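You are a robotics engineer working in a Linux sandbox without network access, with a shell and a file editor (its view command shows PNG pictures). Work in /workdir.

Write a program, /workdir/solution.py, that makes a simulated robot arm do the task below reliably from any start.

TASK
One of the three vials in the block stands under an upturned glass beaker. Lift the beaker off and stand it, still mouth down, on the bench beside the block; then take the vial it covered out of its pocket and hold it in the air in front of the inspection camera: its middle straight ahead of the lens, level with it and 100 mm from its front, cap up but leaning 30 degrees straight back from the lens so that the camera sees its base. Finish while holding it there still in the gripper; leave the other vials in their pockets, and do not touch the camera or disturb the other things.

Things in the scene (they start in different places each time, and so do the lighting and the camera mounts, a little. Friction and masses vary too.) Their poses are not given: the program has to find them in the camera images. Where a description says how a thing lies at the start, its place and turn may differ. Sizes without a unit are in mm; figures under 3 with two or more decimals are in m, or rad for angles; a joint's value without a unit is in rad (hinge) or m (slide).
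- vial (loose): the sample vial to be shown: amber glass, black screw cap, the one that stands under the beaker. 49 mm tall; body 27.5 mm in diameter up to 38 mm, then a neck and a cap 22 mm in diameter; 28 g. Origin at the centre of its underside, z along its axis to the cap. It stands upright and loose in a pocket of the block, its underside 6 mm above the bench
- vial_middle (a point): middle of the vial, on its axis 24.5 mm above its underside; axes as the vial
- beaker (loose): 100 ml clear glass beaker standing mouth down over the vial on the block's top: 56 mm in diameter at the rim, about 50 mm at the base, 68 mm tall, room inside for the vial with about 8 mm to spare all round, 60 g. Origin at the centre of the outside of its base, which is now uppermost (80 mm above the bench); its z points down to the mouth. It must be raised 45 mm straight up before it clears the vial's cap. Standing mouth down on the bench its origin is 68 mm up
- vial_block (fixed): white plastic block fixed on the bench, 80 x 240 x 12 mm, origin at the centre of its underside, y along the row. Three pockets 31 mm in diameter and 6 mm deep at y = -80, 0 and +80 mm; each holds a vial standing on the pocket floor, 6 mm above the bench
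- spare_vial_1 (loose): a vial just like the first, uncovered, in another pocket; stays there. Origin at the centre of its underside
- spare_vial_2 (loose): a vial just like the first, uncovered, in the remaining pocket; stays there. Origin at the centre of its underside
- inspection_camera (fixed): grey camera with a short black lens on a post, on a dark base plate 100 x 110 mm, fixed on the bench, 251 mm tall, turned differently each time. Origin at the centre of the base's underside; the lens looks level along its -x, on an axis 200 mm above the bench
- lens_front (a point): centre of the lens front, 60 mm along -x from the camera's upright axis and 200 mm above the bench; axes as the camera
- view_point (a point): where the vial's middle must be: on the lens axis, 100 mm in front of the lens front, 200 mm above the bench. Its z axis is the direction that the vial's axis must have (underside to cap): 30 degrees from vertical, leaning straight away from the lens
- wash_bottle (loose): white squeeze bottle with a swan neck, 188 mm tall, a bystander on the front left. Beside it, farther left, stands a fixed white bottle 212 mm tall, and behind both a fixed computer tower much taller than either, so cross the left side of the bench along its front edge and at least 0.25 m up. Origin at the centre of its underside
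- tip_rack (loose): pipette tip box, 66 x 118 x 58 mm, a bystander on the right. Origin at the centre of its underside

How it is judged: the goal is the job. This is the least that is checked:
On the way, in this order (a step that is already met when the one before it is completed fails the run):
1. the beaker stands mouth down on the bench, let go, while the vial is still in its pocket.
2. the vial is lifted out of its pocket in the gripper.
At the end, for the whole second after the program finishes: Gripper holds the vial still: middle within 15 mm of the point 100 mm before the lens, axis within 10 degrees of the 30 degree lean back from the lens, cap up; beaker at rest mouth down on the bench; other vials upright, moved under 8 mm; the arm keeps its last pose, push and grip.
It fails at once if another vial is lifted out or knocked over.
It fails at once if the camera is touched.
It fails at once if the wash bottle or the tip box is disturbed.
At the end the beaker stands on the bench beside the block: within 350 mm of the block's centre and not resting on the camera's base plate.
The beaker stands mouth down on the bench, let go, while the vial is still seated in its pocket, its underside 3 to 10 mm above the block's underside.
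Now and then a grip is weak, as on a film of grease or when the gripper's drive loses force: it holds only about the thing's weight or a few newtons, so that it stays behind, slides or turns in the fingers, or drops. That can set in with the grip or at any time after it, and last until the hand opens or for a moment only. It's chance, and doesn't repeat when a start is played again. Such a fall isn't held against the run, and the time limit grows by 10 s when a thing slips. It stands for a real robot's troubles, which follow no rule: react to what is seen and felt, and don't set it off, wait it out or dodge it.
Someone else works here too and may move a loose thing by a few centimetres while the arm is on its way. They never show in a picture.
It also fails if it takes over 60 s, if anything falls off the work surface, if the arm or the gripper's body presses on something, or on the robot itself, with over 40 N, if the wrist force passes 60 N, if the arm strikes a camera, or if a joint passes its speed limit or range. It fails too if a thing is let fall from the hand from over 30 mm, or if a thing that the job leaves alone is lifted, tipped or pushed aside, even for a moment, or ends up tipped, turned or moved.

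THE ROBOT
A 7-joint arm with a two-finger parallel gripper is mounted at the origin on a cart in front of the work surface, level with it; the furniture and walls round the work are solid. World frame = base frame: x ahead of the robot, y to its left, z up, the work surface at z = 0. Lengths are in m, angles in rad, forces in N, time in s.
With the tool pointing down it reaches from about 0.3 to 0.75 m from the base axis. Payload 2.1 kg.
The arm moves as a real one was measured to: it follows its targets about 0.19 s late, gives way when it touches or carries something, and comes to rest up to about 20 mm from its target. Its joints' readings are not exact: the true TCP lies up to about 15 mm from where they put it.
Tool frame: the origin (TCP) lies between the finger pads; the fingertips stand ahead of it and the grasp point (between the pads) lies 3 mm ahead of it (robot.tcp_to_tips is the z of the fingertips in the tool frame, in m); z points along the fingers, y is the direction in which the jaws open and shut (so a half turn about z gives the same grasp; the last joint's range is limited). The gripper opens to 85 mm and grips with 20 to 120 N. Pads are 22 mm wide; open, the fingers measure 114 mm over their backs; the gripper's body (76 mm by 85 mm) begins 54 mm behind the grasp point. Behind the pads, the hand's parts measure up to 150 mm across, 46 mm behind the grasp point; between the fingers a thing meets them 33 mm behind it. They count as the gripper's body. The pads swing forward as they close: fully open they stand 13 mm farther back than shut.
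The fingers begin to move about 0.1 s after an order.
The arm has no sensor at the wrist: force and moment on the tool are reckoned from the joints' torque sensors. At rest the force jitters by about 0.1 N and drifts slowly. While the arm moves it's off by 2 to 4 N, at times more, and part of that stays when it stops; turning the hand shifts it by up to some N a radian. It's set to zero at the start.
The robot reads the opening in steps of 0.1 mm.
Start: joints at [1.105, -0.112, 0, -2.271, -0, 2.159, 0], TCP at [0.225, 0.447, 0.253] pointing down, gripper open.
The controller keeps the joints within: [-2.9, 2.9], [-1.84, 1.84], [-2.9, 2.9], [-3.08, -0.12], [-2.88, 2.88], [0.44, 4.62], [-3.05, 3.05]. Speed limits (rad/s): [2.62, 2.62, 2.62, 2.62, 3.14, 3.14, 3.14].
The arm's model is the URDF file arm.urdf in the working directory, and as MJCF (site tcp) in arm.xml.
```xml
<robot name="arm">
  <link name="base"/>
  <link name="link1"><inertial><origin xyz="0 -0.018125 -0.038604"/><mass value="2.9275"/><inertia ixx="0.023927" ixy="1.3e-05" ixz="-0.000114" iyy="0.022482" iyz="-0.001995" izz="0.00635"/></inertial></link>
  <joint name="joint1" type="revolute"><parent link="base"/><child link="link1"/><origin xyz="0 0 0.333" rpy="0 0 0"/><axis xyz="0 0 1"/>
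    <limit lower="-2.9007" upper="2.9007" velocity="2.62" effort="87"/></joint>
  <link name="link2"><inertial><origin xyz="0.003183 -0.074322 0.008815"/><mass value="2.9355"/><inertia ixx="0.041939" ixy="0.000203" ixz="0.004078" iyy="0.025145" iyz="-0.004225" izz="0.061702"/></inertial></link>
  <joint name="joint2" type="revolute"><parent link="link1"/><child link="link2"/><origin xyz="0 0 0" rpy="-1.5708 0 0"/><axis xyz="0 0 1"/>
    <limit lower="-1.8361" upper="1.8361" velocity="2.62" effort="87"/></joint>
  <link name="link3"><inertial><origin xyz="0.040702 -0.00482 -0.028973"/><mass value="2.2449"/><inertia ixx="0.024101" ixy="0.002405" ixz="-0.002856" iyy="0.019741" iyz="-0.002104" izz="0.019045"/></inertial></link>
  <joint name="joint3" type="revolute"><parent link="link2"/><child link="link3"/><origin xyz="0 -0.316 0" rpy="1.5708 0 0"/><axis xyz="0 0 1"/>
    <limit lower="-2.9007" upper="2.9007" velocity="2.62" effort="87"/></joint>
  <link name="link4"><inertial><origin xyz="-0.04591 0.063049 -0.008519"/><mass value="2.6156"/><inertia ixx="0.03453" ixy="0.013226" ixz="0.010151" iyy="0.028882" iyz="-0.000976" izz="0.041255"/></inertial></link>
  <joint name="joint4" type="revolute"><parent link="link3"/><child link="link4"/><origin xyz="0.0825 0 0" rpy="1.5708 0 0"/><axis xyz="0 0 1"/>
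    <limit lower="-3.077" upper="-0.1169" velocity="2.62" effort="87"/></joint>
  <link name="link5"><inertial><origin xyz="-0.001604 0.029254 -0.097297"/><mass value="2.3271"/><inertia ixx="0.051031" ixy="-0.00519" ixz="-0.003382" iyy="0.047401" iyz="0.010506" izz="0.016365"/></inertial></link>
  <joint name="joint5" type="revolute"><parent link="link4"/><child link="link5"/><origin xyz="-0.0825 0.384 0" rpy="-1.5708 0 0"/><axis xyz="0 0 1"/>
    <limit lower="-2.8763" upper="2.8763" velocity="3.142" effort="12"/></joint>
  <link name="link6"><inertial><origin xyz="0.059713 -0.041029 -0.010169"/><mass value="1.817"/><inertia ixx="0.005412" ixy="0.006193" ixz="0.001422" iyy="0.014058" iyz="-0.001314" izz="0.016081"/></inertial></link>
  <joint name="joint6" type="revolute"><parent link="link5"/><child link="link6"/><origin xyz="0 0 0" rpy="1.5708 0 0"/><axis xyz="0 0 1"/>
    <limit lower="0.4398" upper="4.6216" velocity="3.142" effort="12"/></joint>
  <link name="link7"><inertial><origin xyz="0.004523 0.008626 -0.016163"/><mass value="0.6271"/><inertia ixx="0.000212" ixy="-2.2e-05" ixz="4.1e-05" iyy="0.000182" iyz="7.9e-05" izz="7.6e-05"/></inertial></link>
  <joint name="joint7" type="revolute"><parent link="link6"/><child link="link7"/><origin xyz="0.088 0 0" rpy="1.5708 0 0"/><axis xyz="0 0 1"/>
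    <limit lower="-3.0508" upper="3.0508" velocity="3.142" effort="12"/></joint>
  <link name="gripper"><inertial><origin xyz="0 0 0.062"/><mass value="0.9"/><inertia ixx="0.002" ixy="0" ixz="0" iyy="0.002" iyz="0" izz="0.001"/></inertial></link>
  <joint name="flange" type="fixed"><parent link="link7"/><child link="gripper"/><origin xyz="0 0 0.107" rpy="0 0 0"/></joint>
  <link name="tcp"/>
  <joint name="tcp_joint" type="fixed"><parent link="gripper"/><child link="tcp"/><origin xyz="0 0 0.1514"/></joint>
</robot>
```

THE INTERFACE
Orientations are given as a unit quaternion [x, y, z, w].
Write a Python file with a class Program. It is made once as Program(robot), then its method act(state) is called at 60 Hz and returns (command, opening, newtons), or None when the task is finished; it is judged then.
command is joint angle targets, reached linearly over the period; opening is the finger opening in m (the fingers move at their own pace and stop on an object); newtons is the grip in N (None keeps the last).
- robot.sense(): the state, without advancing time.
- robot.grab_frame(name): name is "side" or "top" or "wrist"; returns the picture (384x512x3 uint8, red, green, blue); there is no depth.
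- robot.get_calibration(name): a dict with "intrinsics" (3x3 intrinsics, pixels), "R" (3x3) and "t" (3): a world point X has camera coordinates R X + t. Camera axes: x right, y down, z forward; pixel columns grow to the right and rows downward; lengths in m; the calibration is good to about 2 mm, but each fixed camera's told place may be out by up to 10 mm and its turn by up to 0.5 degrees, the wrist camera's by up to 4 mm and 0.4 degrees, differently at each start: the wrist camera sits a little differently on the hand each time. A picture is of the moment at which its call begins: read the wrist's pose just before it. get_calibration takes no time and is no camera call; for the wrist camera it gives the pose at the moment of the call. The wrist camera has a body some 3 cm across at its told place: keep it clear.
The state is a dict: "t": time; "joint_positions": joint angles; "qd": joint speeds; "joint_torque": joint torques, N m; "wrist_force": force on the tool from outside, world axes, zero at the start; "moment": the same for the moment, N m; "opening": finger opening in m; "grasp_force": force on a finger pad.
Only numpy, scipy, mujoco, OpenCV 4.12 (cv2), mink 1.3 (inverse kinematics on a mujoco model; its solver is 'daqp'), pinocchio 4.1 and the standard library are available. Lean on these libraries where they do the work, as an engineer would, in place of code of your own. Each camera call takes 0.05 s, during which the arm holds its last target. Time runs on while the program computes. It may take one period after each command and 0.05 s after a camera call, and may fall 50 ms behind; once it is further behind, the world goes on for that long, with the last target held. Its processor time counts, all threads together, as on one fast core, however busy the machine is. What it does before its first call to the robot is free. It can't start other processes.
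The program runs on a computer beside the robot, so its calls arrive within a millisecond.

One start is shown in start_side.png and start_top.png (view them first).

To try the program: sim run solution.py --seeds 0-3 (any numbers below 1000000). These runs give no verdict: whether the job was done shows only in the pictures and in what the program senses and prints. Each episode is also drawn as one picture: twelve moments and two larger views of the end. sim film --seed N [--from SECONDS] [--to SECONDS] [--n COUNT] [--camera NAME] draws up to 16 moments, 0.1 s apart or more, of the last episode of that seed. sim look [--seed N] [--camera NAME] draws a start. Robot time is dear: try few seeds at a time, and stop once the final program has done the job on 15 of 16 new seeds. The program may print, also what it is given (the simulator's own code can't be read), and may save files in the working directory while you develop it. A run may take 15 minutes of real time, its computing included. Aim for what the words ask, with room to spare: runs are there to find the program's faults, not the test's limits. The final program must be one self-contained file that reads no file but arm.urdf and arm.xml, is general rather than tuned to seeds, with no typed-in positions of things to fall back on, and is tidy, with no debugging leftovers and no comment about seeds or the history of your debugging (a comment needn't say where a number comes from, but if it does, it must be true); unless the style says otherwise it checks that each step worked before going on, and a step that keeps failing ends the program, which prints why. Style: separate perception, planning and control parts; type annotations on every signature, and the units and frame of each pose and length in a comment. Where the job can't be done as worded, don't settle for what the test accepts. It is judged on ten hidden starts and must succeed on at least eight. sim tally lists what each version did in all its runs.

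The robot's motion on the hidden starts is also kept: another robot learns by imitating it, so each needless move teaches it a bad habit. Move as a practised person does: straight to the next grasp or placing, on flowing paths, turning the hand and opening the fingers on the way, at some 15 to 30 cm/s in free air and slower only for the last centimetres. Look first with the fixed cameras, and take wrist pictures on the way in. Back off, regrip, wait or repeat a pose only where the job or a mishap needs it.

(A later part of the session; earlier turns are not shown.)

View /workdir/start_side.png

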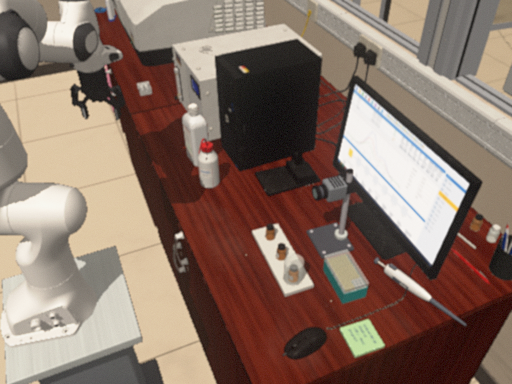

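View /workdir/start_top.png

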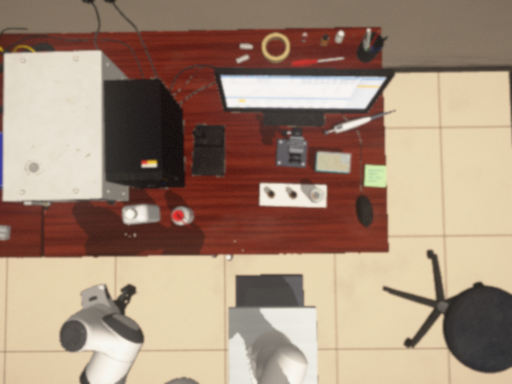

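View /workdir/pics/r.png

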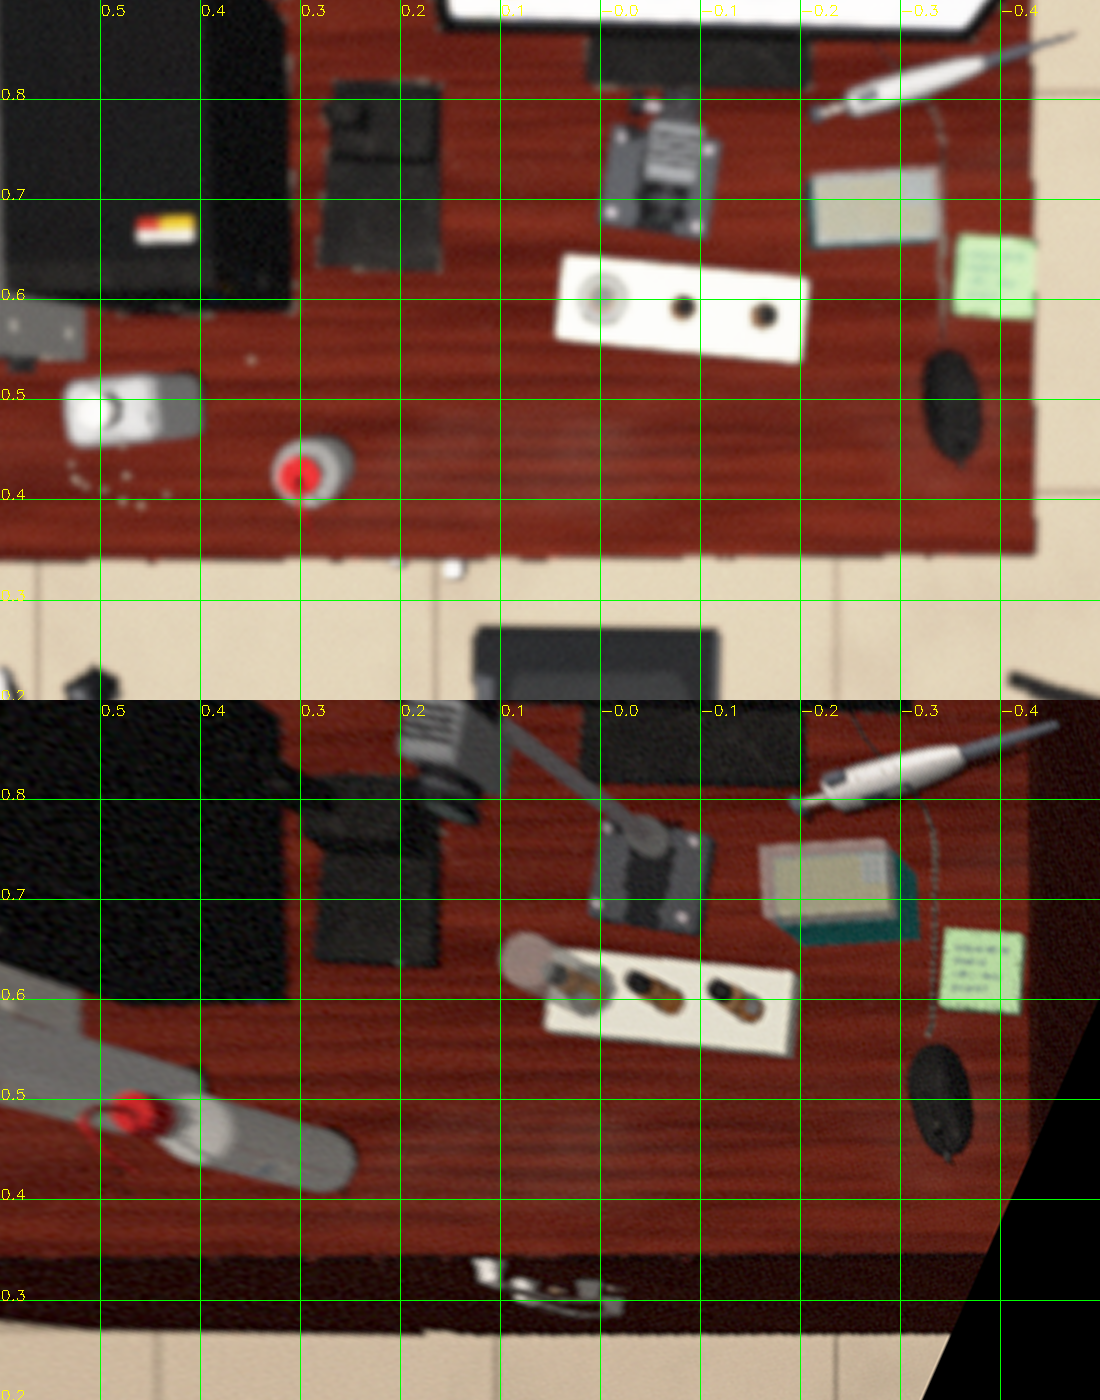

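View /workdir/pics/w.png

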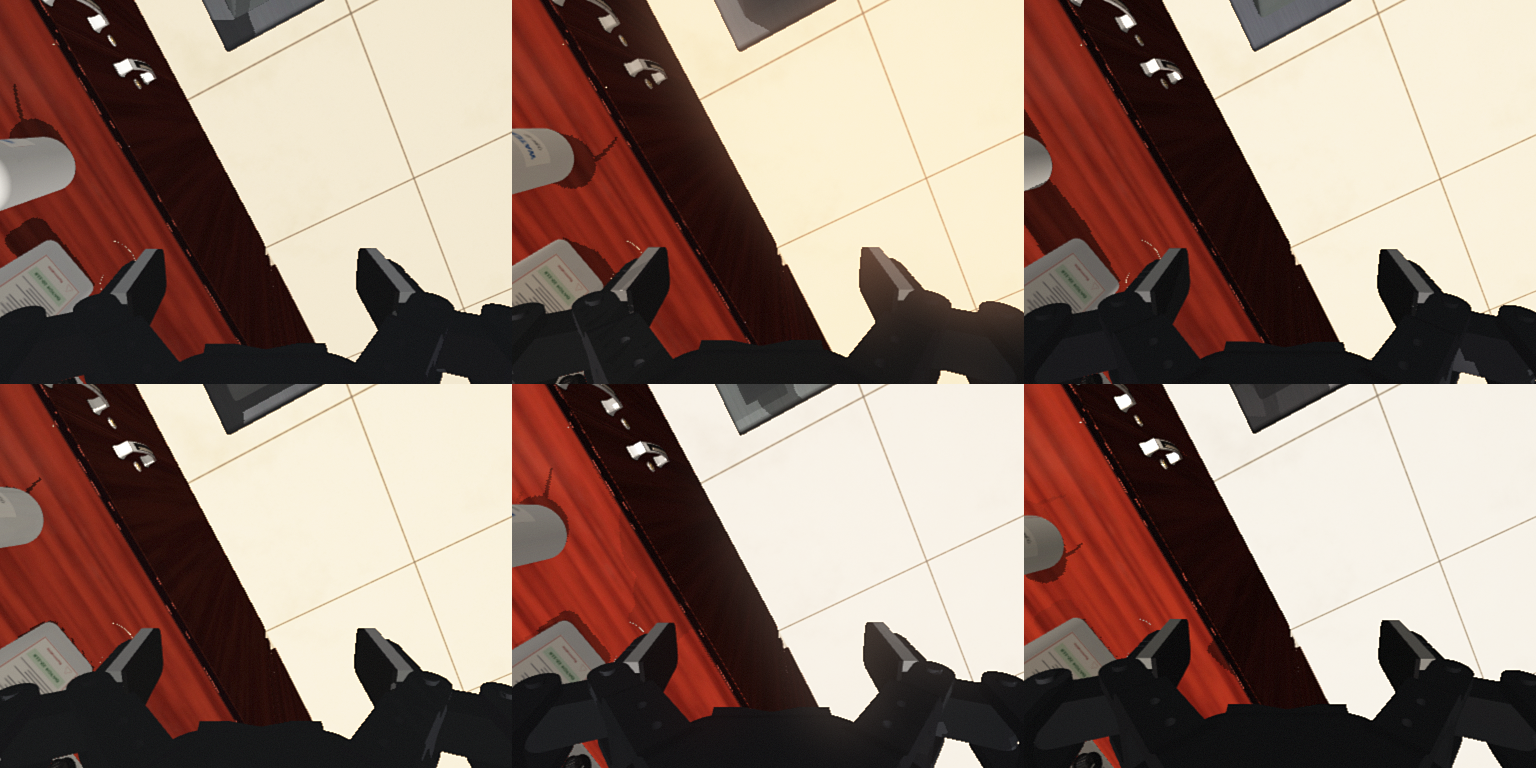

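```bash
cd /workdir; cat > dev/explore.py <<'E'
import numpy as np, pickle, time, cv2, mujoco, mink
from scipy.spatial.transform import Rotation as Ro
from scipy.interpolate import BSpline
def rect(c,im,z,x0,x1,y0,y1,res):
    A=np.array([[0,-res,x1],[-res,0,y1],[0,0,z],[0,0,1]])
    H=c['intrinsics']@np.c_[c['R'],c['t']]@A
    return cv2.warpPerspective(im,H,(int(round((y1-y0)/res)),int(round((x1-x0)/res))),flags=cv2.INTER_CUBIC|cv2.WARP_INVERSE_MAP)
def rot(yaw,tilt): return Ro.from_euler('ZYX',[yaw,-tilt,np.pi]).as_matrix()
class Program:
    def __init__(s, robot):
        s.m=mujoco.MjModel.from_xml_path('arm.xml'); s.c=mink.Configuration(s.m); s.c2=mink.Configuration(s.m)
        s.task=mink.FrameTask('tcp','site',1.,.5); s.post=mink.PostureTask(s.m,cost=np.array([0,0,1e-2,0,0,0,0])+1e-4)
        s.post.set_target(np.array([0,0,0,-2.2,0,2.3,0.]))
        s.r=robot; s.g=s.run(); s.log=[]; s.fr=[]; s.op=.085; s.N=40
    def ik(s,p):
        s.task.set_target(mink.SE3.from_rotation_and_translation(mink.SO3.from_matrix(rot(p[3],p[4])),p[:3]))
        for i in range(2): s.c.integrate_inplace(mink.solve_ik(s.c,[s.task,s.post],1.,'daqp',damping=1e-4),1.)
        return s.c.q.copy()
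    def snap(s,n='wrist'):
        st=s.r.sense(); c=s.r.get_calibration(n); s.fr.append((n,st,c,s.r.grab_frame(n))); return c,s.fr[-1][3]
    def move(s,pts,T,wait=.8):
        P=np.array([s.p]+pts); k=len(P)-1
        b=BSpline([0]*(k+1)+[1]*(k+1),P,k); t0=s.st['t']
        while s.st['t']<t0+T+wait:
            u=min(1,(s.st['t']-t0)/T); s.p=b(u**3*(10-15*u+6*u*u)); yield s.ik(s.p)
        s.snap(); yield s.ik(s.p)
    def run(s):
        s.c.update(s.st['joint_positions']); s.snap(); s.snap('side'); c,im=s.snap('top')
        r=rect(c,im,.012,.35,.7,-.33,.3,.002).min(2)
        cs,_=cv2.findContours((r>150).astype('u1'),0,1); R=max(cs,key=cv2.contourArea); (u,v),_,_=cv2.minAreaRect(R)
        bx,by=.7-v*.002,.3-u*.002; print(bx,by)
        s.p=np.r_[s.c.get_transform_frame_to_world('tcp','site').translation(),1.105,0]
        yield s.ik(s.p)
        yield from s.move([[.36,.25,.3,.6,.1],[bx-.05,by,.3,0,.2],[bx-.02,by,.18,0,.2]],3.)
        yield from s.move([[bx,by,.11,0,.2]],1.,1.5)
        yield from s.move([[bx,by+.005,.11,0,.2]],.3,.7)
        yield from s.move([[bx+.005,by+.005,.11,0,.2]],.3,.7)
        yield from s.move([[.5,0,.2,0,.72]],1.8)
        yield from s.move([[.5,-.12,.2,.5,.9]],1.3)
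        yield from s.move([[.5,.12,.2,-.5,.9]],1.8)
        yield from s.move([[.58,0,.33,0,.5]],1.8)
        pickle.dump((s.log,s.fr),open('data/ex_%d.pkl'%time.time_ns(),'wb'))
    def act(s, st):
        s.st=st; q=next(s.g,None)
        if q is None: return None
        s.log.append((st,q,s.p.copy())); return q,s.op,s.N
E
sim run dev/explore.py --seeds 1; mv data/ex_1*.pkl data/ex1.pkl
cat > dev/plot.py <<'E'
import numpy as np,cv2
C=[(0,0,255),(0,160,0),(255,0,0),(0,160,200),(200,0,200),(160,160,0),(0,0,0)]
def plot(panels,fn,W=1500,H=220):
    o=[]
    for name,t,Y in panels:
        Y=np.array(Y,float).reshape(len(t),-1); im=np.full((H,W,3),255,'u1'); lo,hi=np.nanmin(Y),np.nanmax(Y)+1e-9
        X=lambda t:60+(t-T0)/(T1-T0)*(W-70); T0,T1=t[0],t[-1]; V=lambda y:H-15-(y-lo)/(hi-lo)*(H-30)
        for k in range(int(T0)+1,int(T1)+1): cv2.line(im,(int(X(k)),0),(int(X(k)),H),(220,)*3); cv2.putText(im,str(k),(int(X(k)),H-2),0,.4,(0,0,0))
        for y in np.linspace(lo,hi,5): cv2.putText(im,'%.3g'%y,(0,int(V(y))+4),0,.4,(0,0,0))
        if lo<0<hi: cv2.line(im,(60,int(V(0))),(W,int(V(0))),(170,)*3)
        for j in range(Y.shape[1]): cv2.polylines(im,[np.c_[X(np.array(t)),V(Y[:,j])].astype('i4')],0,C[j%7],1,cv2.LINE_AA)
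        cv2.putText(im,name,(70,14),0,.5,(0,0,0)); o.append(im)
    cv2.imwrite(fn,np.vstack(o))
def sheet(ims,fn,n=3):
    ims=list(ims)
    while len(ims)%n: ims.append(np.zeros_like(ims[0]))
    cv2.imwrite(fn,np.vstack([np.hstack(ims[i:i+n]) for i in range(0,len(ims),n)])[:,:,::-1])
E
cat > dev/an.py <<'E'
import pickle,numpy as np,mujoco
from plot import *
log,fr=pickle.load(open('data/ex1.pkl','rb'))
m=mujoco.MjModel.from_xml_path('arm.xml');d=mujoco.MjData(m)
def fk(q): d.qpos[:]=q;mujoco.mj_kinematics(m,d);return d.site_xpos[0].copy(),d.site_xmat[0].reshape(3,3).copy()
t=np.array([l[0]['t'] for l in log]);q=np.array([l[0]['joint_positions'] for l in log]);c=np.array([l[1] for l in log])
p=np.array([fk(x)[0] for x in q]);pc=np.array([fk(x)[0] for x in c])
dl=lambda A:np.array([np.interp(t-.19,t,a) for a in A.T]).T
plot([('pos',t,np.c_[p,pc]),('err mm (delayed)',t,1e3*(p-dl(pc))),('qerr mrad',t,1e3*(q-dl(c))),('F',t,[l[0]['wrist_force'] for l in log]),('q',t,q)],'pics/p.png')
sheet([f[3] for f in fr if f[0]=='wrist'],'pics/w.png')
for n,st,cal,im in fr:
    if n=='wrist':
        P,R=fk(st['joint_positions']); print((R.T@(-cal['R'].T@cal['t']-P)).round(5),(cal['R']@R)[2].round(4))
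E
python dev/an.py
```

View /workdir/pics/p.png

View /workdir/pics/w.png

```text
seed 1: ran (20.23 s)
  peaks (forces smoothed over 0.04 s; joint_speed as a share of its limit): {'wrist_N': 2.81, 'joint_speed': 0.92}
  printed:
    0.4966221008300781 0.009561157226562478
seed 1 drawn, picture: /workdir/pics/film_17_1.png
1 run
[-0.06714 -0.00045 -0.12084] [ 0.2614 -0.      0.9652]
[-0.06713 -0.00045 -0.12084] [ 0.2615 -0.      0.9652]
[-0.06717 -0.00044 -0.1208 ] [ 0.2614 -0.      0.9652]
[-0.06715 -0.00047 -0.12083] [ 0.2614 -0.      0.9652]
[-0.06713 -0.00045 -0.12085] [ 0.2615 -0.      0.9652]
[-0.06716 -0.00046 -0.12082] [ 0.2614 -0.      0.9652]
[-0.06715 -0.00046 -0.12083] [ 0.2614 -0.      0.9652]
[-0.06713 -0.00045 -0.12082] [2.614e-01 1.000e-04 9.652e-01]
[-0.06715 -0.00047 -0.1208 ] [ 2.614e-01 -1.000e-04  9.652e-01]
```

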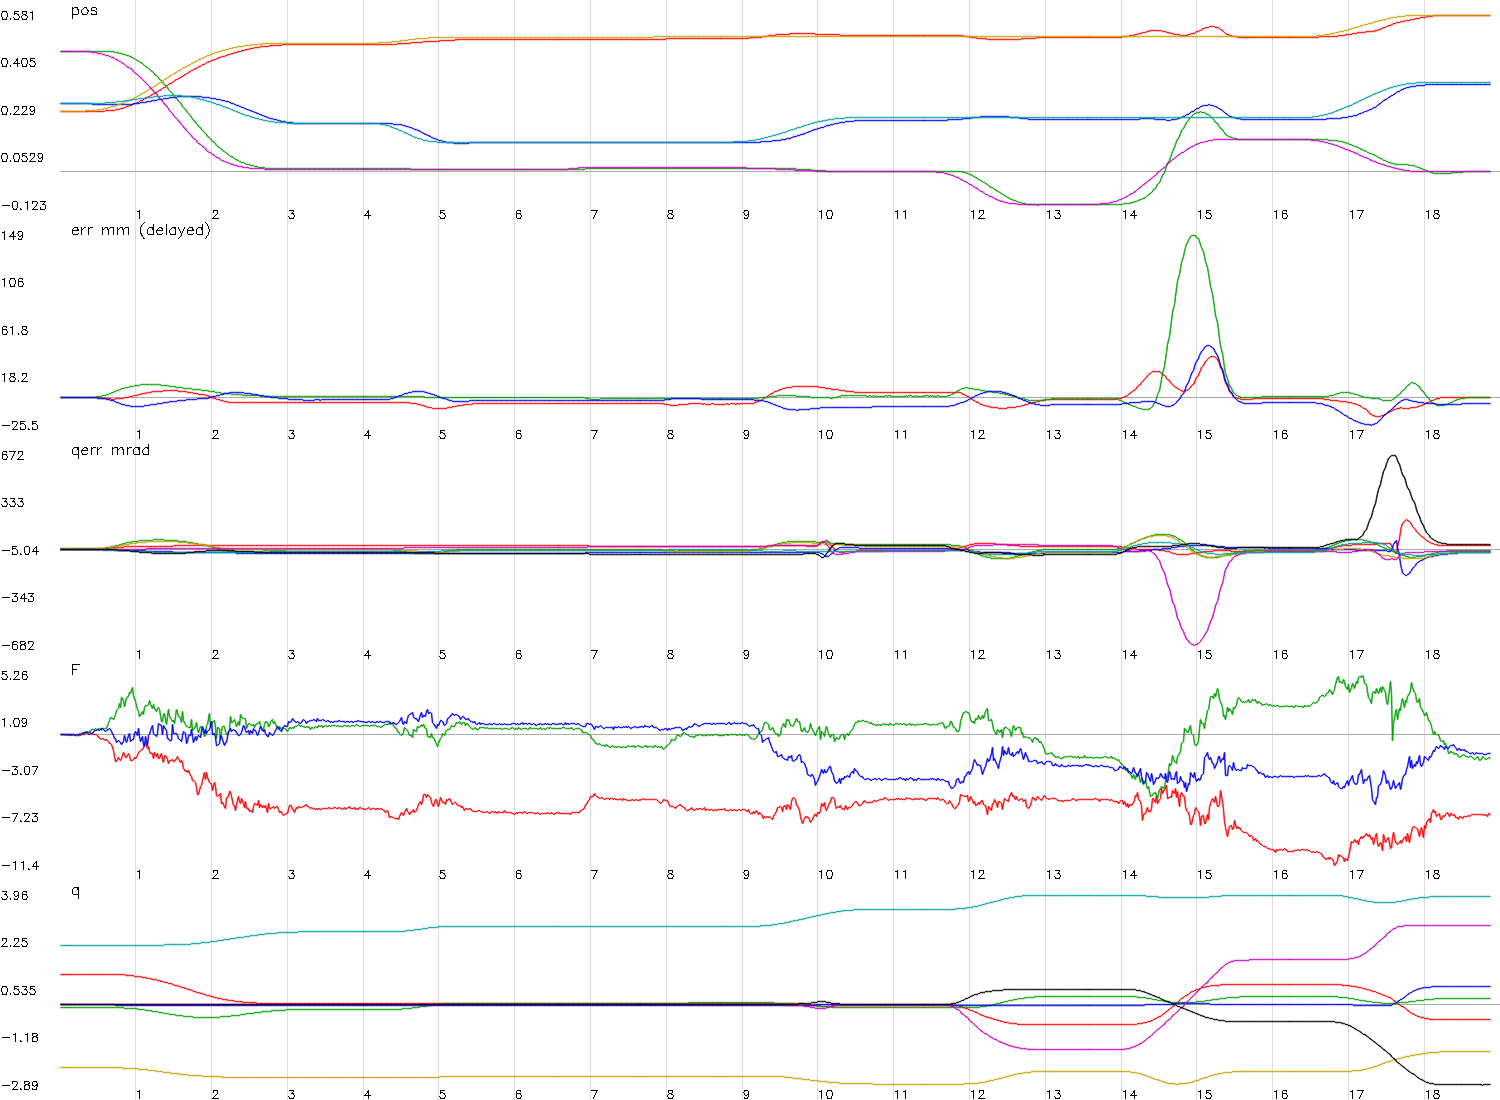

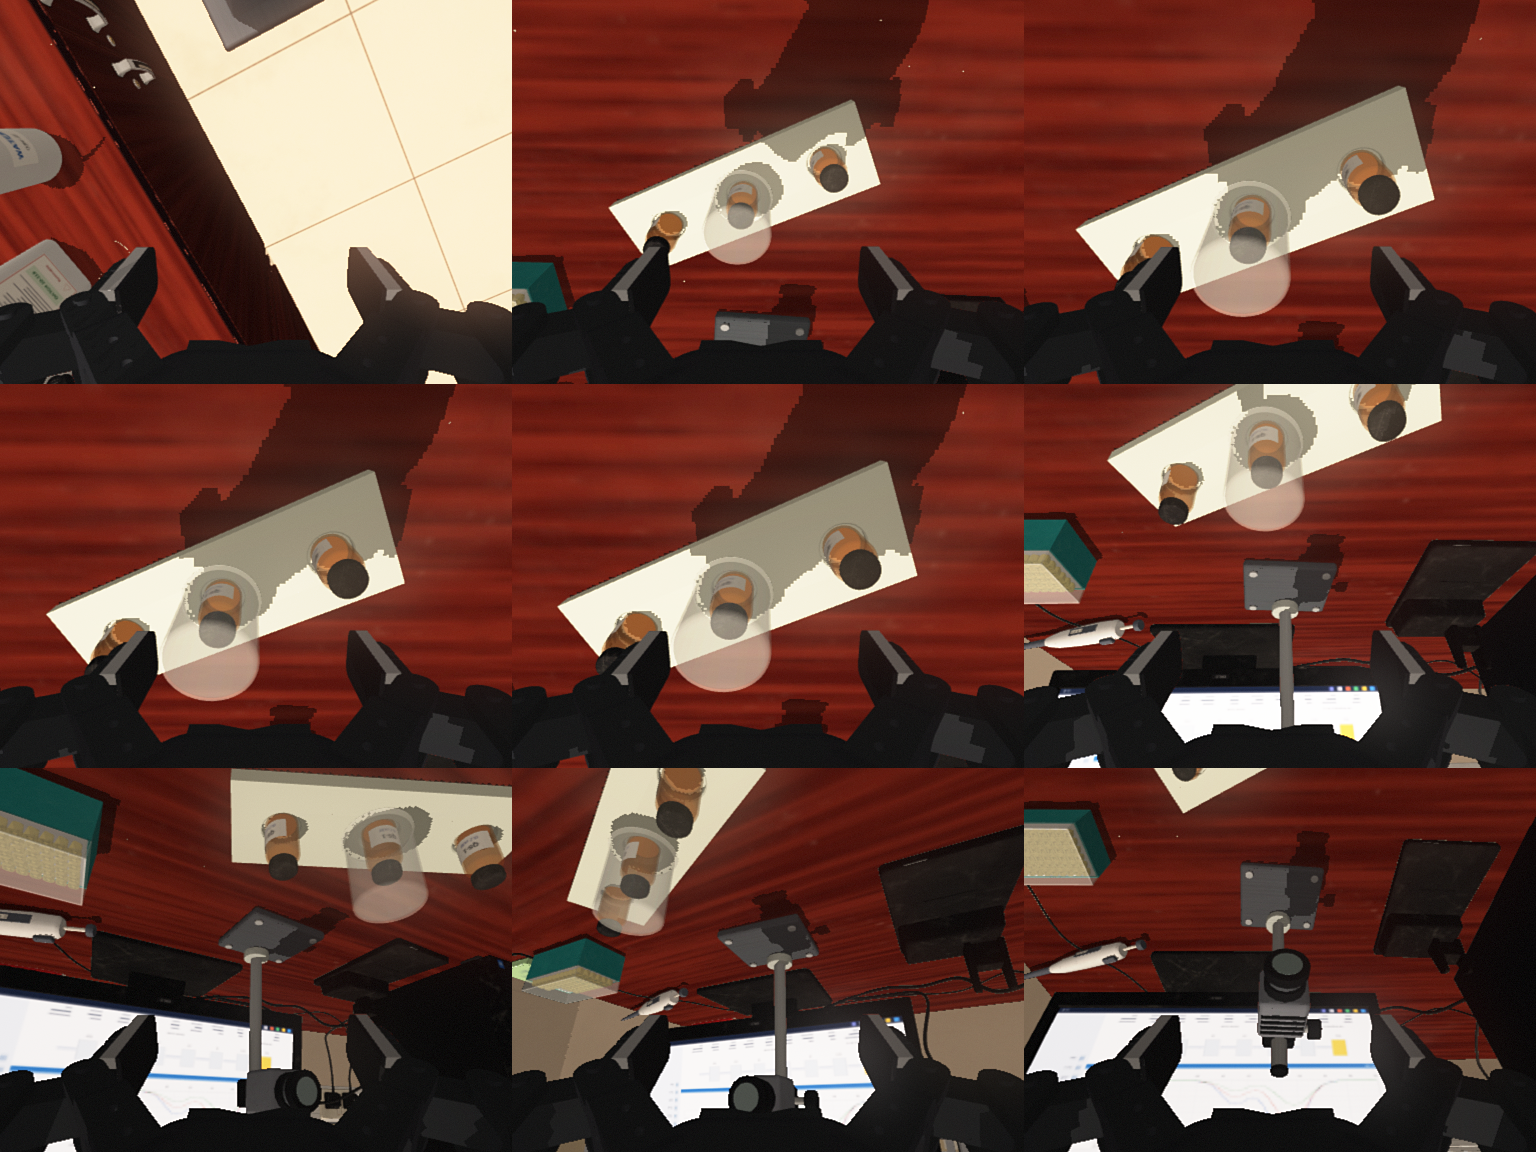

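```bash
cd /workdir; cat >> dev/an.py <<'E'
k=t<11.5
plot([('err mm (delayed)',t[k],1e3*(p-dl(pc))[k]),('qerr mrad',t[k],1e3*(q-dl(c))[k]),('qd',t[k],np.array([l[0]['qd'] for l in log])[k])],'pics/p.png',H=330)
from scipy.signal import savgol_filter as sg
T=np.arange(0,13.8,1/60);Q=np.array([np.interp(T,t,a) for a in q.T]).T
V=sg(Q,9,3,deriv=1,delta=1/60,axis=0);A=sg(Q,13,3,deriv=2,delta=1/60,axis=0)
Cc=np.array([np.interp(T,t,a) for a in c.T]).T
for j in range(7):
    k=abs(V[:,j])>.02
    X=np.c_[V[k,j],A[k,j],np.sign(V[k,j]),np.ones(k.sum())];y=(Cc-Q)[k,j]
    w=np.linalg.lstsq(X,y,rcond=None)[0];print(j,w.round(4),np.std(y-X@w).round(4))
E
python dev/an.py | tail -7
cat > dev/ik.py <<'E'
import numpy as np,mujoco,mink,time
from explore import rot
m=mujoco.MjModel.from_xml_path('arm.xml');c=mink.Configuration(m)
def ik(p,R,q0,oc,pc,n=60):
    t=mink.FrameTask('tcp','site',1.,oc,lm_damping=1.);po=mink.PostureTask(m,pc);po.set_target(q0);c.update(q0)
    t.set_target(mink.SE3.from_rotation_and_translation(mink.SO3.from_matrix(R),np.array(p)))
    for i in range(n):
        v=mink.solve_ik(c,[t,po],1.,'daqp',damping=1e-5);c.integrate_inplace(v,1.)
        if abs(v).max()<1e-3:break
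    e=t.compute_error(c);return c.q.copy(),np.r_[e[:3]*1e3,np.degrees(e[3:])].round(1),i
np.set_printoptions(suppress=True,linewidth=200)
for gt in(0,.2):
  q0,_,_=ik([.5,0,.1],rot(0,gt),np.array([0,0,0,-2.2,0,2.3,0.]),.3,1e-3);print(q0.round(2))
  for cx,cy in((.68,0),(.75,.1),(.68,-.1)):
    for yaw in(-.4,-.2,0,.2,.4):
        t0=time.time();q,e,i=ik([cx-.16*np.cos(yaw),cy-.16*np.sin(yaw),.21],rot(yaw,.524+gt),q0,[.3,.3,.03],.008);print(cx,cy,yaw,q.round(2),e,i,round((time.time()-t0)*1e3))
E
python dev/ik.py
```

View /workdir/pics/p.png

```text
0 [ 0.1841  0.0174  0.0161 -0.0112] 0.0116
1 [ 0.228   0.032   0.0235 -0.0148] 0.0081
2 [0.1084 0.0208 0.0083 0.0146] 0.01
3 [ 0.2467  0.0269  0.0179 -0.0033] 0.0099
4 [ 0.1733  0.0142  0.0201 -0.0134] 0.0298
5 [0.1931 0.0189 0.0087 0.0087] 0.0059
6 [0.1445 0.0146 0.0337 0.005 ] 0.0224
[-0.    0.16 -0.   -2.4  -0.    2.55  0.  ]
0.68 0 -0.4 [-0.09 -0.11  0.22 -2.54 -0.75  2.8   1.12] [-0.4 -0.1  0.4 -0.1  0.2  4.6] 8 5
0.68 0 -0.2 [-0.25 -0.16  0.28 -2.65 -0.48  2.99  0.65] [-0.3 -0.2  0.5 -0.1  0.2  2.7] 8 2
0.68 0 0 [-0.   -0.17 -0.   -2.7  -0.    3.06  0.  ] [-0.1 -0.  -0.  -0.   0.   0. ] 4 3
0.68 0 0.2 [ 0.25 -0.16 -0.28 -2.65  0.48  2.99 -0.65] [-0.3  0.2  0.5  0.1  0.2 -2.7] 8 3
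0.68 0 0.4 [ 0.09 -0.11 -0.22 -2.54  0.75  2.8  -1.12] [-0.4  0.1  0.4  0.1  0.2 -4.6] 8 4
0.75 0.1 -0.4 [ 0.32  0.14 -0.   -2.21 -0.74  2.64  1.24] [-0.3 -0.1  0.2 -0.   0.2  5. ] 7 3
0.75 0.1 -0.2 [ 0.2   0.07  0.01 -2.33 -0.69  2.82  0.96] [-0.4 -0.1  0.2 -0.1  0.2  3.9] 6 3
0.75 0.1 0 [ 0.12  0.04  0.02 -2.43 -0.41  2.97  0.49] [-0.2 -0.2  0.2 -0.1  0.1  2. ] 5 3
0.75 0.1 0.2 [ 0.04  0.04  0.1  -2.45  0.22  3.   -0.26] [-0.1  0.1  0.   0.1  0.1 -1. ] 4 2
0.75 0.1 0.4 [-0.04  0.06  0.12 -2.37  0.62  2.88 -0.83] [-0.4  0.1  0.2  0.1  0.2 -3.4] 6 3
0.68 -0.1 -0.4 [-0.25 -0.13  0.15 -2.6  -0.65  2.93  0.84] [-0.4 -0.2  0.4 -0.1  0.2  3.4] 7 3
0.68 -0.1 -0.2 [-0.2  -0.15  0.05 -2.68 -0.18  3.05  0.21] [-0.2 -0.1  0.1 -0.1  0.1  0.9] 6 3
0.68 -0.1 0 [ 0.12 -0.15 -0.29 -2.65  0.35  3.02 -0.47] [-0.2  0.2  0.3  0.1  0.1 -1.9] 7 2
0.68 -0.1 0.2 [ 0.04 -0.11 -0.28 -2.55  0.71  2.85 -1.01] [-0.4  0.2  0.5  0.1  0.2 -4.1] 7 3
0.68 -0.1 0.4 [-0.13 -0.04 -0.22 -2.42  0.79  2.65 -1.32] [-0.3  0.1  0.3  0.   0.2 -5.4] 7 2
[-0.    0.1  -0.   -2.57 -0.    2.87  0.  ]
0.68 0 -0.4 [-0.04 -0.11  0.16 -2.55 -1.38  2.82  1.67] [-0.8  0.1  0.8  0.1  0.4  6.8] 14 4
0.68 0 -0.2 [-0.99 -0.28  1.17 -2.79  0.16  3.34  0.27] [-0.3 -0.6  1.8 -0.2  0.2  1.1] 9 4
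0.68 0 0 [-0.   -0.12  0.   -2.82  0.    3.42 -0.  ] [-0.1 -0.  -0.  -0.   0.  -0. ] 4 2
0.68 0 0.2 [ 0.99 -0.28 -1.17 -2.79 -0.16  3.34 -0.27] [-0.3  0.6  1.8  0.2  0.2 -1.1] 9 3
0.68 0 0.4 [ 0.04 -0.11 -0.16 -2.55  1.38  2.82 -1.67] [-0.8 -0.1  0.8 -0.1  0.4 -6.8] 14 5
0.75 0.1 -0.4 [ 0.3   0.13  0.02 -2.25 -1.21  2.65  1.64] [-0.5  0.   0.3  0.   0.3  6.7] 11 4
0.75 0.1 -0.2 [ 0.16  0.07  0.03 -2.34 -1.37  2.88  1.55] [-0.9  0.1  0.6  0.1  0.4  6.3] 12 5
0.75 0.1 0 [ 0.9   0.14 -0.54 -2.49  0.81  3.38 -0.45] [ 1.3 -1.2 -2.3 -0.7 -0.6 -1.8] 20 6
0.75 0.1 0.2 [-0.31  0.09  0.31 -2.55 -0.48  3.37  0.28] [ 0.4  0.8 -0.9  0.4 -0.2  1.2] 7 2
0.75 0.1 0.4 [ 0.01  0.07  0.12 -2.35  1.41  2.97 -1.51] [-1.1 -0.1  0.7 -0.1  0.5 -6.2] 14 5
0.68 -0.1 -0.4 [-1.26 -0.34  1.31 -2.75  0.1   3.3   0.41] [-0.2 -0.5  1.8 -0.1  0.2  1.7] 11 5
0.68 -0.1 -0.2 [-0.19 -0.09  0.18 -2.78  0.4   3.42 -0.22] [ 0.1 -0.5 -0.1 -0.3 -0.  -0.9] 9 3
0.68 -0.1 0 [ 0.76 -0.2  -1.07 -2.78 -0.24  3.37 -0.09] [-0.2  0.8  1.9  0.3  0.2 -0.4] 11 6
0.68 -0.1 0.2 [-0.03 -0.11 -0.19 -2.54  1.43  2.88 -1.64] [-0.9 -0.1  0.9 -0.1  0.4 -6.7] 17 6
0.68 -0.1 0.4 [-0.15 -0.04 -0.23 -2.45  1.24  2.64 -1.72] [-0.5  0.   0.5 -0.1  0.3 -7. ] 12 4
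```

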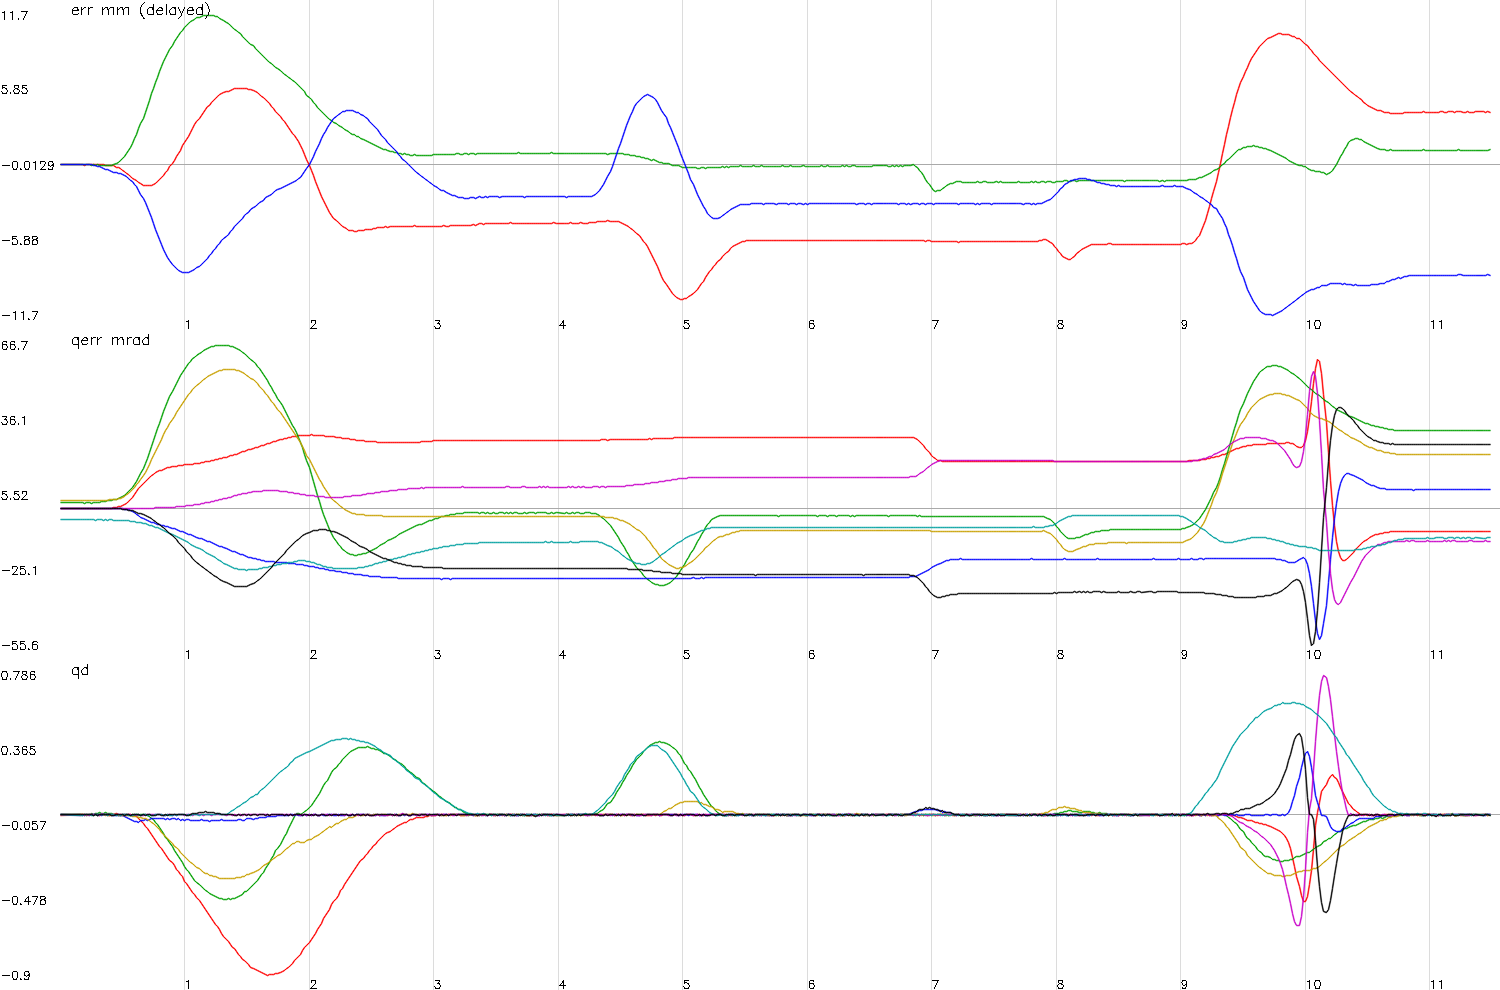

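```bash
cd /workdir; cat > dev/ident.py <<'E'
import pickle,numpy as np,mujoco
from scipy.signal import savgol_filter as sg
from plot import *
np.set_printoptions(suppress=True,linewidth=200,precision=3)
log,fr=pickle.load(open('data/ex1.pkl','rb'))
m=mujoco.MjModel.from_xml_path('arm.xml');d=mujoco.MjData(m)
t=np.array([l[0]['t'] for l in log]);q=np.array([l[0]['joint_positions'] for l in log]);c=np.array([l[1] for l in log]);tq=np.array([l[0]['joint_torque'] for l in log])
T=np.arange(0,13.8,1/60);I=lambda A,dt=0:np.array([np.interp(T-dt,t,a) for a in A.T]).T
Q=I(q);V=sg(Q,9,3,deriv=1,delta=1/60,axis=0);A=sg(Q,13,3,deriv=2,delta=1/60,axis=0);TQ=I(tq)
Js=[];Ms=[];G=[]
for x in Q:
    d.qpos[:]=x;mujoco.mj_forward(m,d);J=np.zeros((6,7));mujoco.mj_jacSite(m,d,J[:3],J[3:],0);Js.append(J);G.append(d.qfrc_bias.copy())
    M=np.zeros((7,7))
    for k in range(7): mujoco.mj_mulM(m,d,M[k],np.eye(7)[k])
    Ms.append(M)
Js=np.array(Js);Ms=np.array(Ms)
Kq=np.diag([40,30,50,25,35,25,10.]);Dq=np.diag([4,6,5,5,3,2,1.]);Kx=np.diag([750]*3+[15.]*3);Dx=np.diag([37]*3+[2.]*3)
mv=lambda M,v:np.einsum('nij,nj->ni',M,v)
JT=Js.transpose(0,2,1)
for kx in (400,750):
 Kx=np.diag([kx]*3+[15.]*3)
 for dt in(0,.008,.017,.025,.033,.05,.066):
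    E=I(c,dt)-Q
    r=mv(Kq+JT@Kx@Js,E)-mv(Dq+JT@Dx@Js,V)-mv(Ms,A);o=[]
    for j in range(7):
        k=abs(V[:,j])>.02;X=np.c_[V[k,j],np.sign(V[k,j]),np.ones(k.sum())];w=np.linalg.lstsq(X,r[k,j],rcond=None)[0];o.append(np.r_[w,np.std(r[k,j]-X@w)])
    o=np.array(o);print(kx,dt,'res',o[:,3],'visc',o[:,0],'coul',o[:,1],'b',o[:,2])
E
python dev/ident.py
```

```text
400 0 res [2.638 1.274 1.857 1.696 2.063 0.629 0.479] visc [ 8.096  0.087 -6.546  2.906  2.383  3.569  0.13 ] coul [1.029 2.088 3.025 1.074 0.587 0.545 0.57 ] b [-1.394 -1.739 -0.917  1.688 -0.308  0.545 -0.057]
400 0.008 res [2.377 1.168 1.671 1.549 1.859 0.561 0.445] visc [ 7.539  0.072 -5.393  2.63   2.189  3.292  0.143] coul [1.012 1.99  2.792 1.06  0.616 0.54  0.568] b [-1.296 -1.713 -0.778  1.611 -0.26   0.54  -0.054]
400 0.017 res [2.087 1.05  1.462 1.387 1.632 0.488 0.409] visc [ 6.911  0.054 -4.099  2.319  1.971  2.981  0.156] coul [0.993 1.88  2.531 1.045 0.648 0.535 0.566] b [-1.187 -1.684 -0.621  1.524 -0.207  0.535 -0.05 ]
400 0.025 res [1.836 0.948 1.275 1.249 1.435 0.43  0.374] visc [ 6.333  0.028 -3.04   2.027  1.766  2.694  0.161] coul [0.978 1.781 2.305 1.036 0.673 0.532 0.565] b [-1.094 -1.658 -0.486  1.447 -0.166  0.532 -0.046]
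400 0.033 res [1.588 0.847 1.09  1.114 1.24  0.376 0.34 ] visc [ 5.755  0.001 -1.98   1.735  1.561  2.407  0.166] coul [0.963 1.683 2.079 1.027 0.698 0.529 0.563] b [-1.002 -1.631 -0.351  1.371 -0.125  0.529 -0.042]
400 0.05 res [1.086 0.643 0.701 0.849 0.847 0.289 0.265] visc [ 4.486 -0.079 -0.004  1.085  1.102  1.779  0.16 ] coul [0.932 1.473 1.619 1.017 0.74  0.527 0.56 ] b [-0.816 -1.575 -0.073  1.212 -0.054  0.527 -0.031]
400 0.066 res [0.659 0.47  0.37  0.64  0.508 0.254 0.194] visc [ 3.252 -0.179  1.532  0.446  0.649  1.172  0.138] coul [0.902 1.274 1.209 1.017 0.764 0.529 0.556] b [-0.656 -1.522  0.184  1.066 -0.008  0.529 -0.017]
750 0 res [5.251 3.136 4.942 3.38  2.195 1.185 0.479] visc [ 16.103  -0.64  -18.01    5.979   1.264   3.535   0.13 ] coul [1.084 3.75  6.827 1.633 0.729 0.715 0.57 ] b [-2.64  -2.584 -3.233  3.258  0.028  0.715 -0.057]
750 0.008 res [4.862 2.96  4.619 3.147 2.004 1.111 0.445] visc [ 15.269  -0.578 -16.558   5.586   1.118   3.217   0.143] coul [1.057 3.597 6.442 1.609 0.745 0.709 0.568] b [-2.492 -2.547 -2.983  3.131  0.066  0.709 -0.054]
750 0.017 res [4.426 2.763 4.256 2.889 1.791 1.033 0.409] visc [ 14.33   -0.508 -14.929   5.144   0.954   2.859   0.156] coul [1.027 3.424 6.01  1.583 0.764 0.703 0.566] b [-2.326 -2.506 -2.702  2.989  0.108  0.703 -0.05 ]
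750 0.025 res [4.051 2.59  3.936 2.668 1.607 0.971 0.374] visc [ 13.469  -0.458 -13.565   4.73    0.796   2.531   0.161] coul [1.004 3.269 5.636 1.567 0.778 0.701 0.565] b [-2.183 -2.469 -2.459  2.864  0.14   0.701 -0.046]
750 0.033 res [3.677 2.419 3.617 2.451 1.426 0.915 0.34 ] visc [ 12.608  -0.408 -12.202   4.315   0.638   2.203   0.166] coul [0.981 3.114 5.261 1.551 0.792 0.698 0.563] b [-2.04  -2.432 -2.216  2.74   0.171  0.698 -0.042]
750 0.05 res [2.913 2.064 2.945 2.018 1.063 0.816 0.265] visc [10.723 -0.329 -9.543  3.393  0.278  1.489  0.16 ] coul [0.936 2.78  4.493 1.532 0.812 0.698 0.56 ] b [-1.75  -2.354 -1.712  2.48   0.222  0.698 -0.031]
750 0.066 res [2.23  1.741 2.325 1.649 0.757 0.75  0.194] visc [ 8.897 -0.283 -7.307  2.488 -0.085  0.803  0.138] coul [0.895 2.462 3.798 1.53  0.817 0.702 0.556] b [-1.492 -2.281 -1.251  2.243  0.25   0.702 -0.017]
```

```bash
cd /workdir; python - <<'E'
s=open('dev/ident.py').read().split('for kx in')[0]
s+='''
from scipy.optimize import least_squares
def res(x):
    K=np.diag(x[:7])+JT@np.diag([x[7]]*3+[x[8]]*3)@Js; D=np.diag(x[9:16])+JT@np.diag([x[16]]*3+[x[17]]*3)@Js
    return mv(K,I(c,x[18])-Q)-mv(D,V)-mv(Ms,A)-x[26:33]
f=lambda x:np.r_[((res(x)-x[19:26]*np.sign(V)))[abs(V)>.02],.5*(x-x0)[:18]/x0[:18]]
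x0=np.r_[np.diag(Kq),400,15,np.diag(Dq),37,2,.08,[1]*7,[0]*7]
s=least_squares(f,x0,loss='soft_l1',f_scale=.2);x=s.x;print(x[:7],x[7:9],x[9:16],x[16:19],x[19:26],x[26:],np.std(s.fun),sep='\\n')
r=res(x);plot([(str(j),T,np.c_[r[:,j],np.clip(V[:,j]*10,-1,1)]) for j in range(7)],'pics/p.png',H=150);np.save('data/dyn.npy',x)
'''
open('dev/ident.py','w').write(s)
E
python dev/ident.py
```

View /workdir/pics/p.png

```text
[17.566 26.584  4.722 -0.29   5.821  5.891  0.332]
[162.143   6.656]
[3.302 5.6   0.809 0.183 0.731 0.922 0.083]
[23.94   1.331  0.023]
[    0.465     0.839     0.106     0.237     0.033 -3908.78      0.132]
[  -0.349   -0.801    0.021    0.417   -0.001 3909.172   -0.009]
0.184499514813902
```

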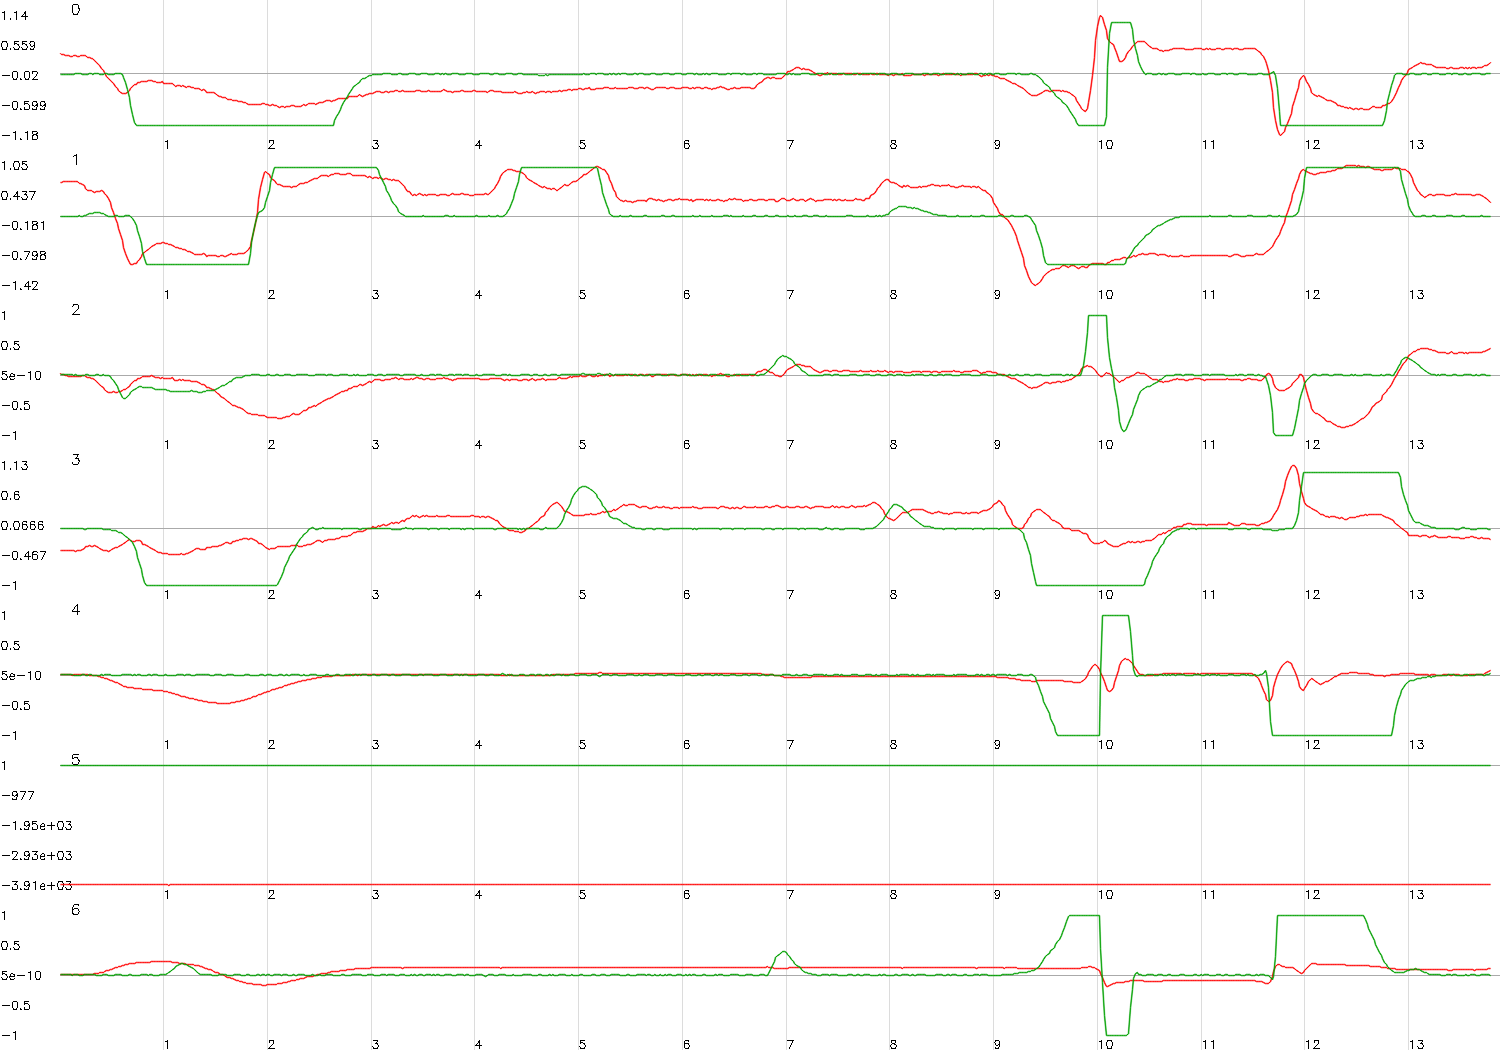

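```bash
cd /workdir; cat > dev/plant.py <<'E'
import pickle,numpy as np,mujoco
Kq=np.array([40,30,50,25,35,25,10.]);Dq=np.array([4,6,5,5,3,2,1.])
class Plant:
    def __init__(s,x,q0):
        s.m=mujoco.MjModel.from_xml_path('arm.xml');s.m.opt.gravity[:]=0;s.m.opt.timestep=1/360;s.m.opt.noslip_iterations=5
        s.d=mujoco.MjData(s.m);s.d.qpos[:]=q0;s.x=x;s.m.dof_frictionloss[:]=abs(x[:7]);s.m.dof_damping[:]=Dq*x[15];s.f=q0.copy();s.J=np.zeros((6,7))
        mujoco.mj_forward(s.m,s.d);s.kx=np.array([x[16]*400]*3+[x[17]*15]*3);s.dx=np.array([37.]*3+[2.]*3)*x[18];s.h=[q0.copy()]*60
    def step(s,c):
        x=s.x;d=s.d;c0=s.h[-1]
        for i in range(6):
            s.h.append(c0+(c-c0)*(i+1)/6);n=max(x[19],0)*36;k=int(n);u=s.h[-1-k]*(1-n+k)+s.h[-2-k]*(n-k)
            s.f+=(u-s.f)*(1-np.exp(-1/36/abs(x[20])));e=s.f-d.qpos;J=s.J;mujoco.mj_jacSite(s.m,d,J[:3],J[3:],0)
            d.qfrc_applied[:]=Kq*x[14]*e+J.T@(s.kx*(J@e)-s.dx*(J@d.qvel))+x[7:14];mujoco.mj_step(s.m,d)
        return d.qpos.copy()
if __name__=='__main__':
    from scipy.optimize import least_squares
    np.set_printoptions(suppress=True,linewidth=200,precision=3)
    log,fr=pickle.load(open('data/ex1.pkl','rb'))
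    t=np.array([l[0]['t'] for l in log]);q=np.array([l[0]['joint_positions'] for l in log]);c=np.array([l[1] for l in log])
    T=np.arange(0,13.8,1/60);I=lambda A,dt=0:np.array([np.interp(T-dt,t,a) for a in A.T]).T
    Q=I(q,-1/60);C=I(c);x0=np.r_[.9,1.2,.9,1.1,.7,.5,.5,[0]*7,1,1,1,1,1,.4,.4]
    def f(x):
        p=Plant(x,q[0]);return np.r_[(np.array([p.step(u) for u in C])-Q).ravel(),.01*(x-x0)]
    def jac(x):
        r=f(x);return np.array([(f(x+.02*e)-r)/.02 for e in np.eye(len(x))]).T
    print(np.std(f(x0)));s=least_squares(f,x0,jac,max_nfev=15,loss='soft_l1',f_scale=.004);print(s.x,np.std(s.fun));np.save('data/dyn.npy',s.x)
E
time python dev/plant.py
```

```text
0.011237831414462735
[ 1.702  1.123  0.679  0.777  0.793  0.849  0.593  0.434  1.342 -0.782 -0.78   0.022 -0.155 -0.004  1.258  1.138  0.778  0.739  0.617  0.49   0.424] 0.002087214721146283

real	0m44.730s
user	0m47.663s
sys	0m0.128s
```

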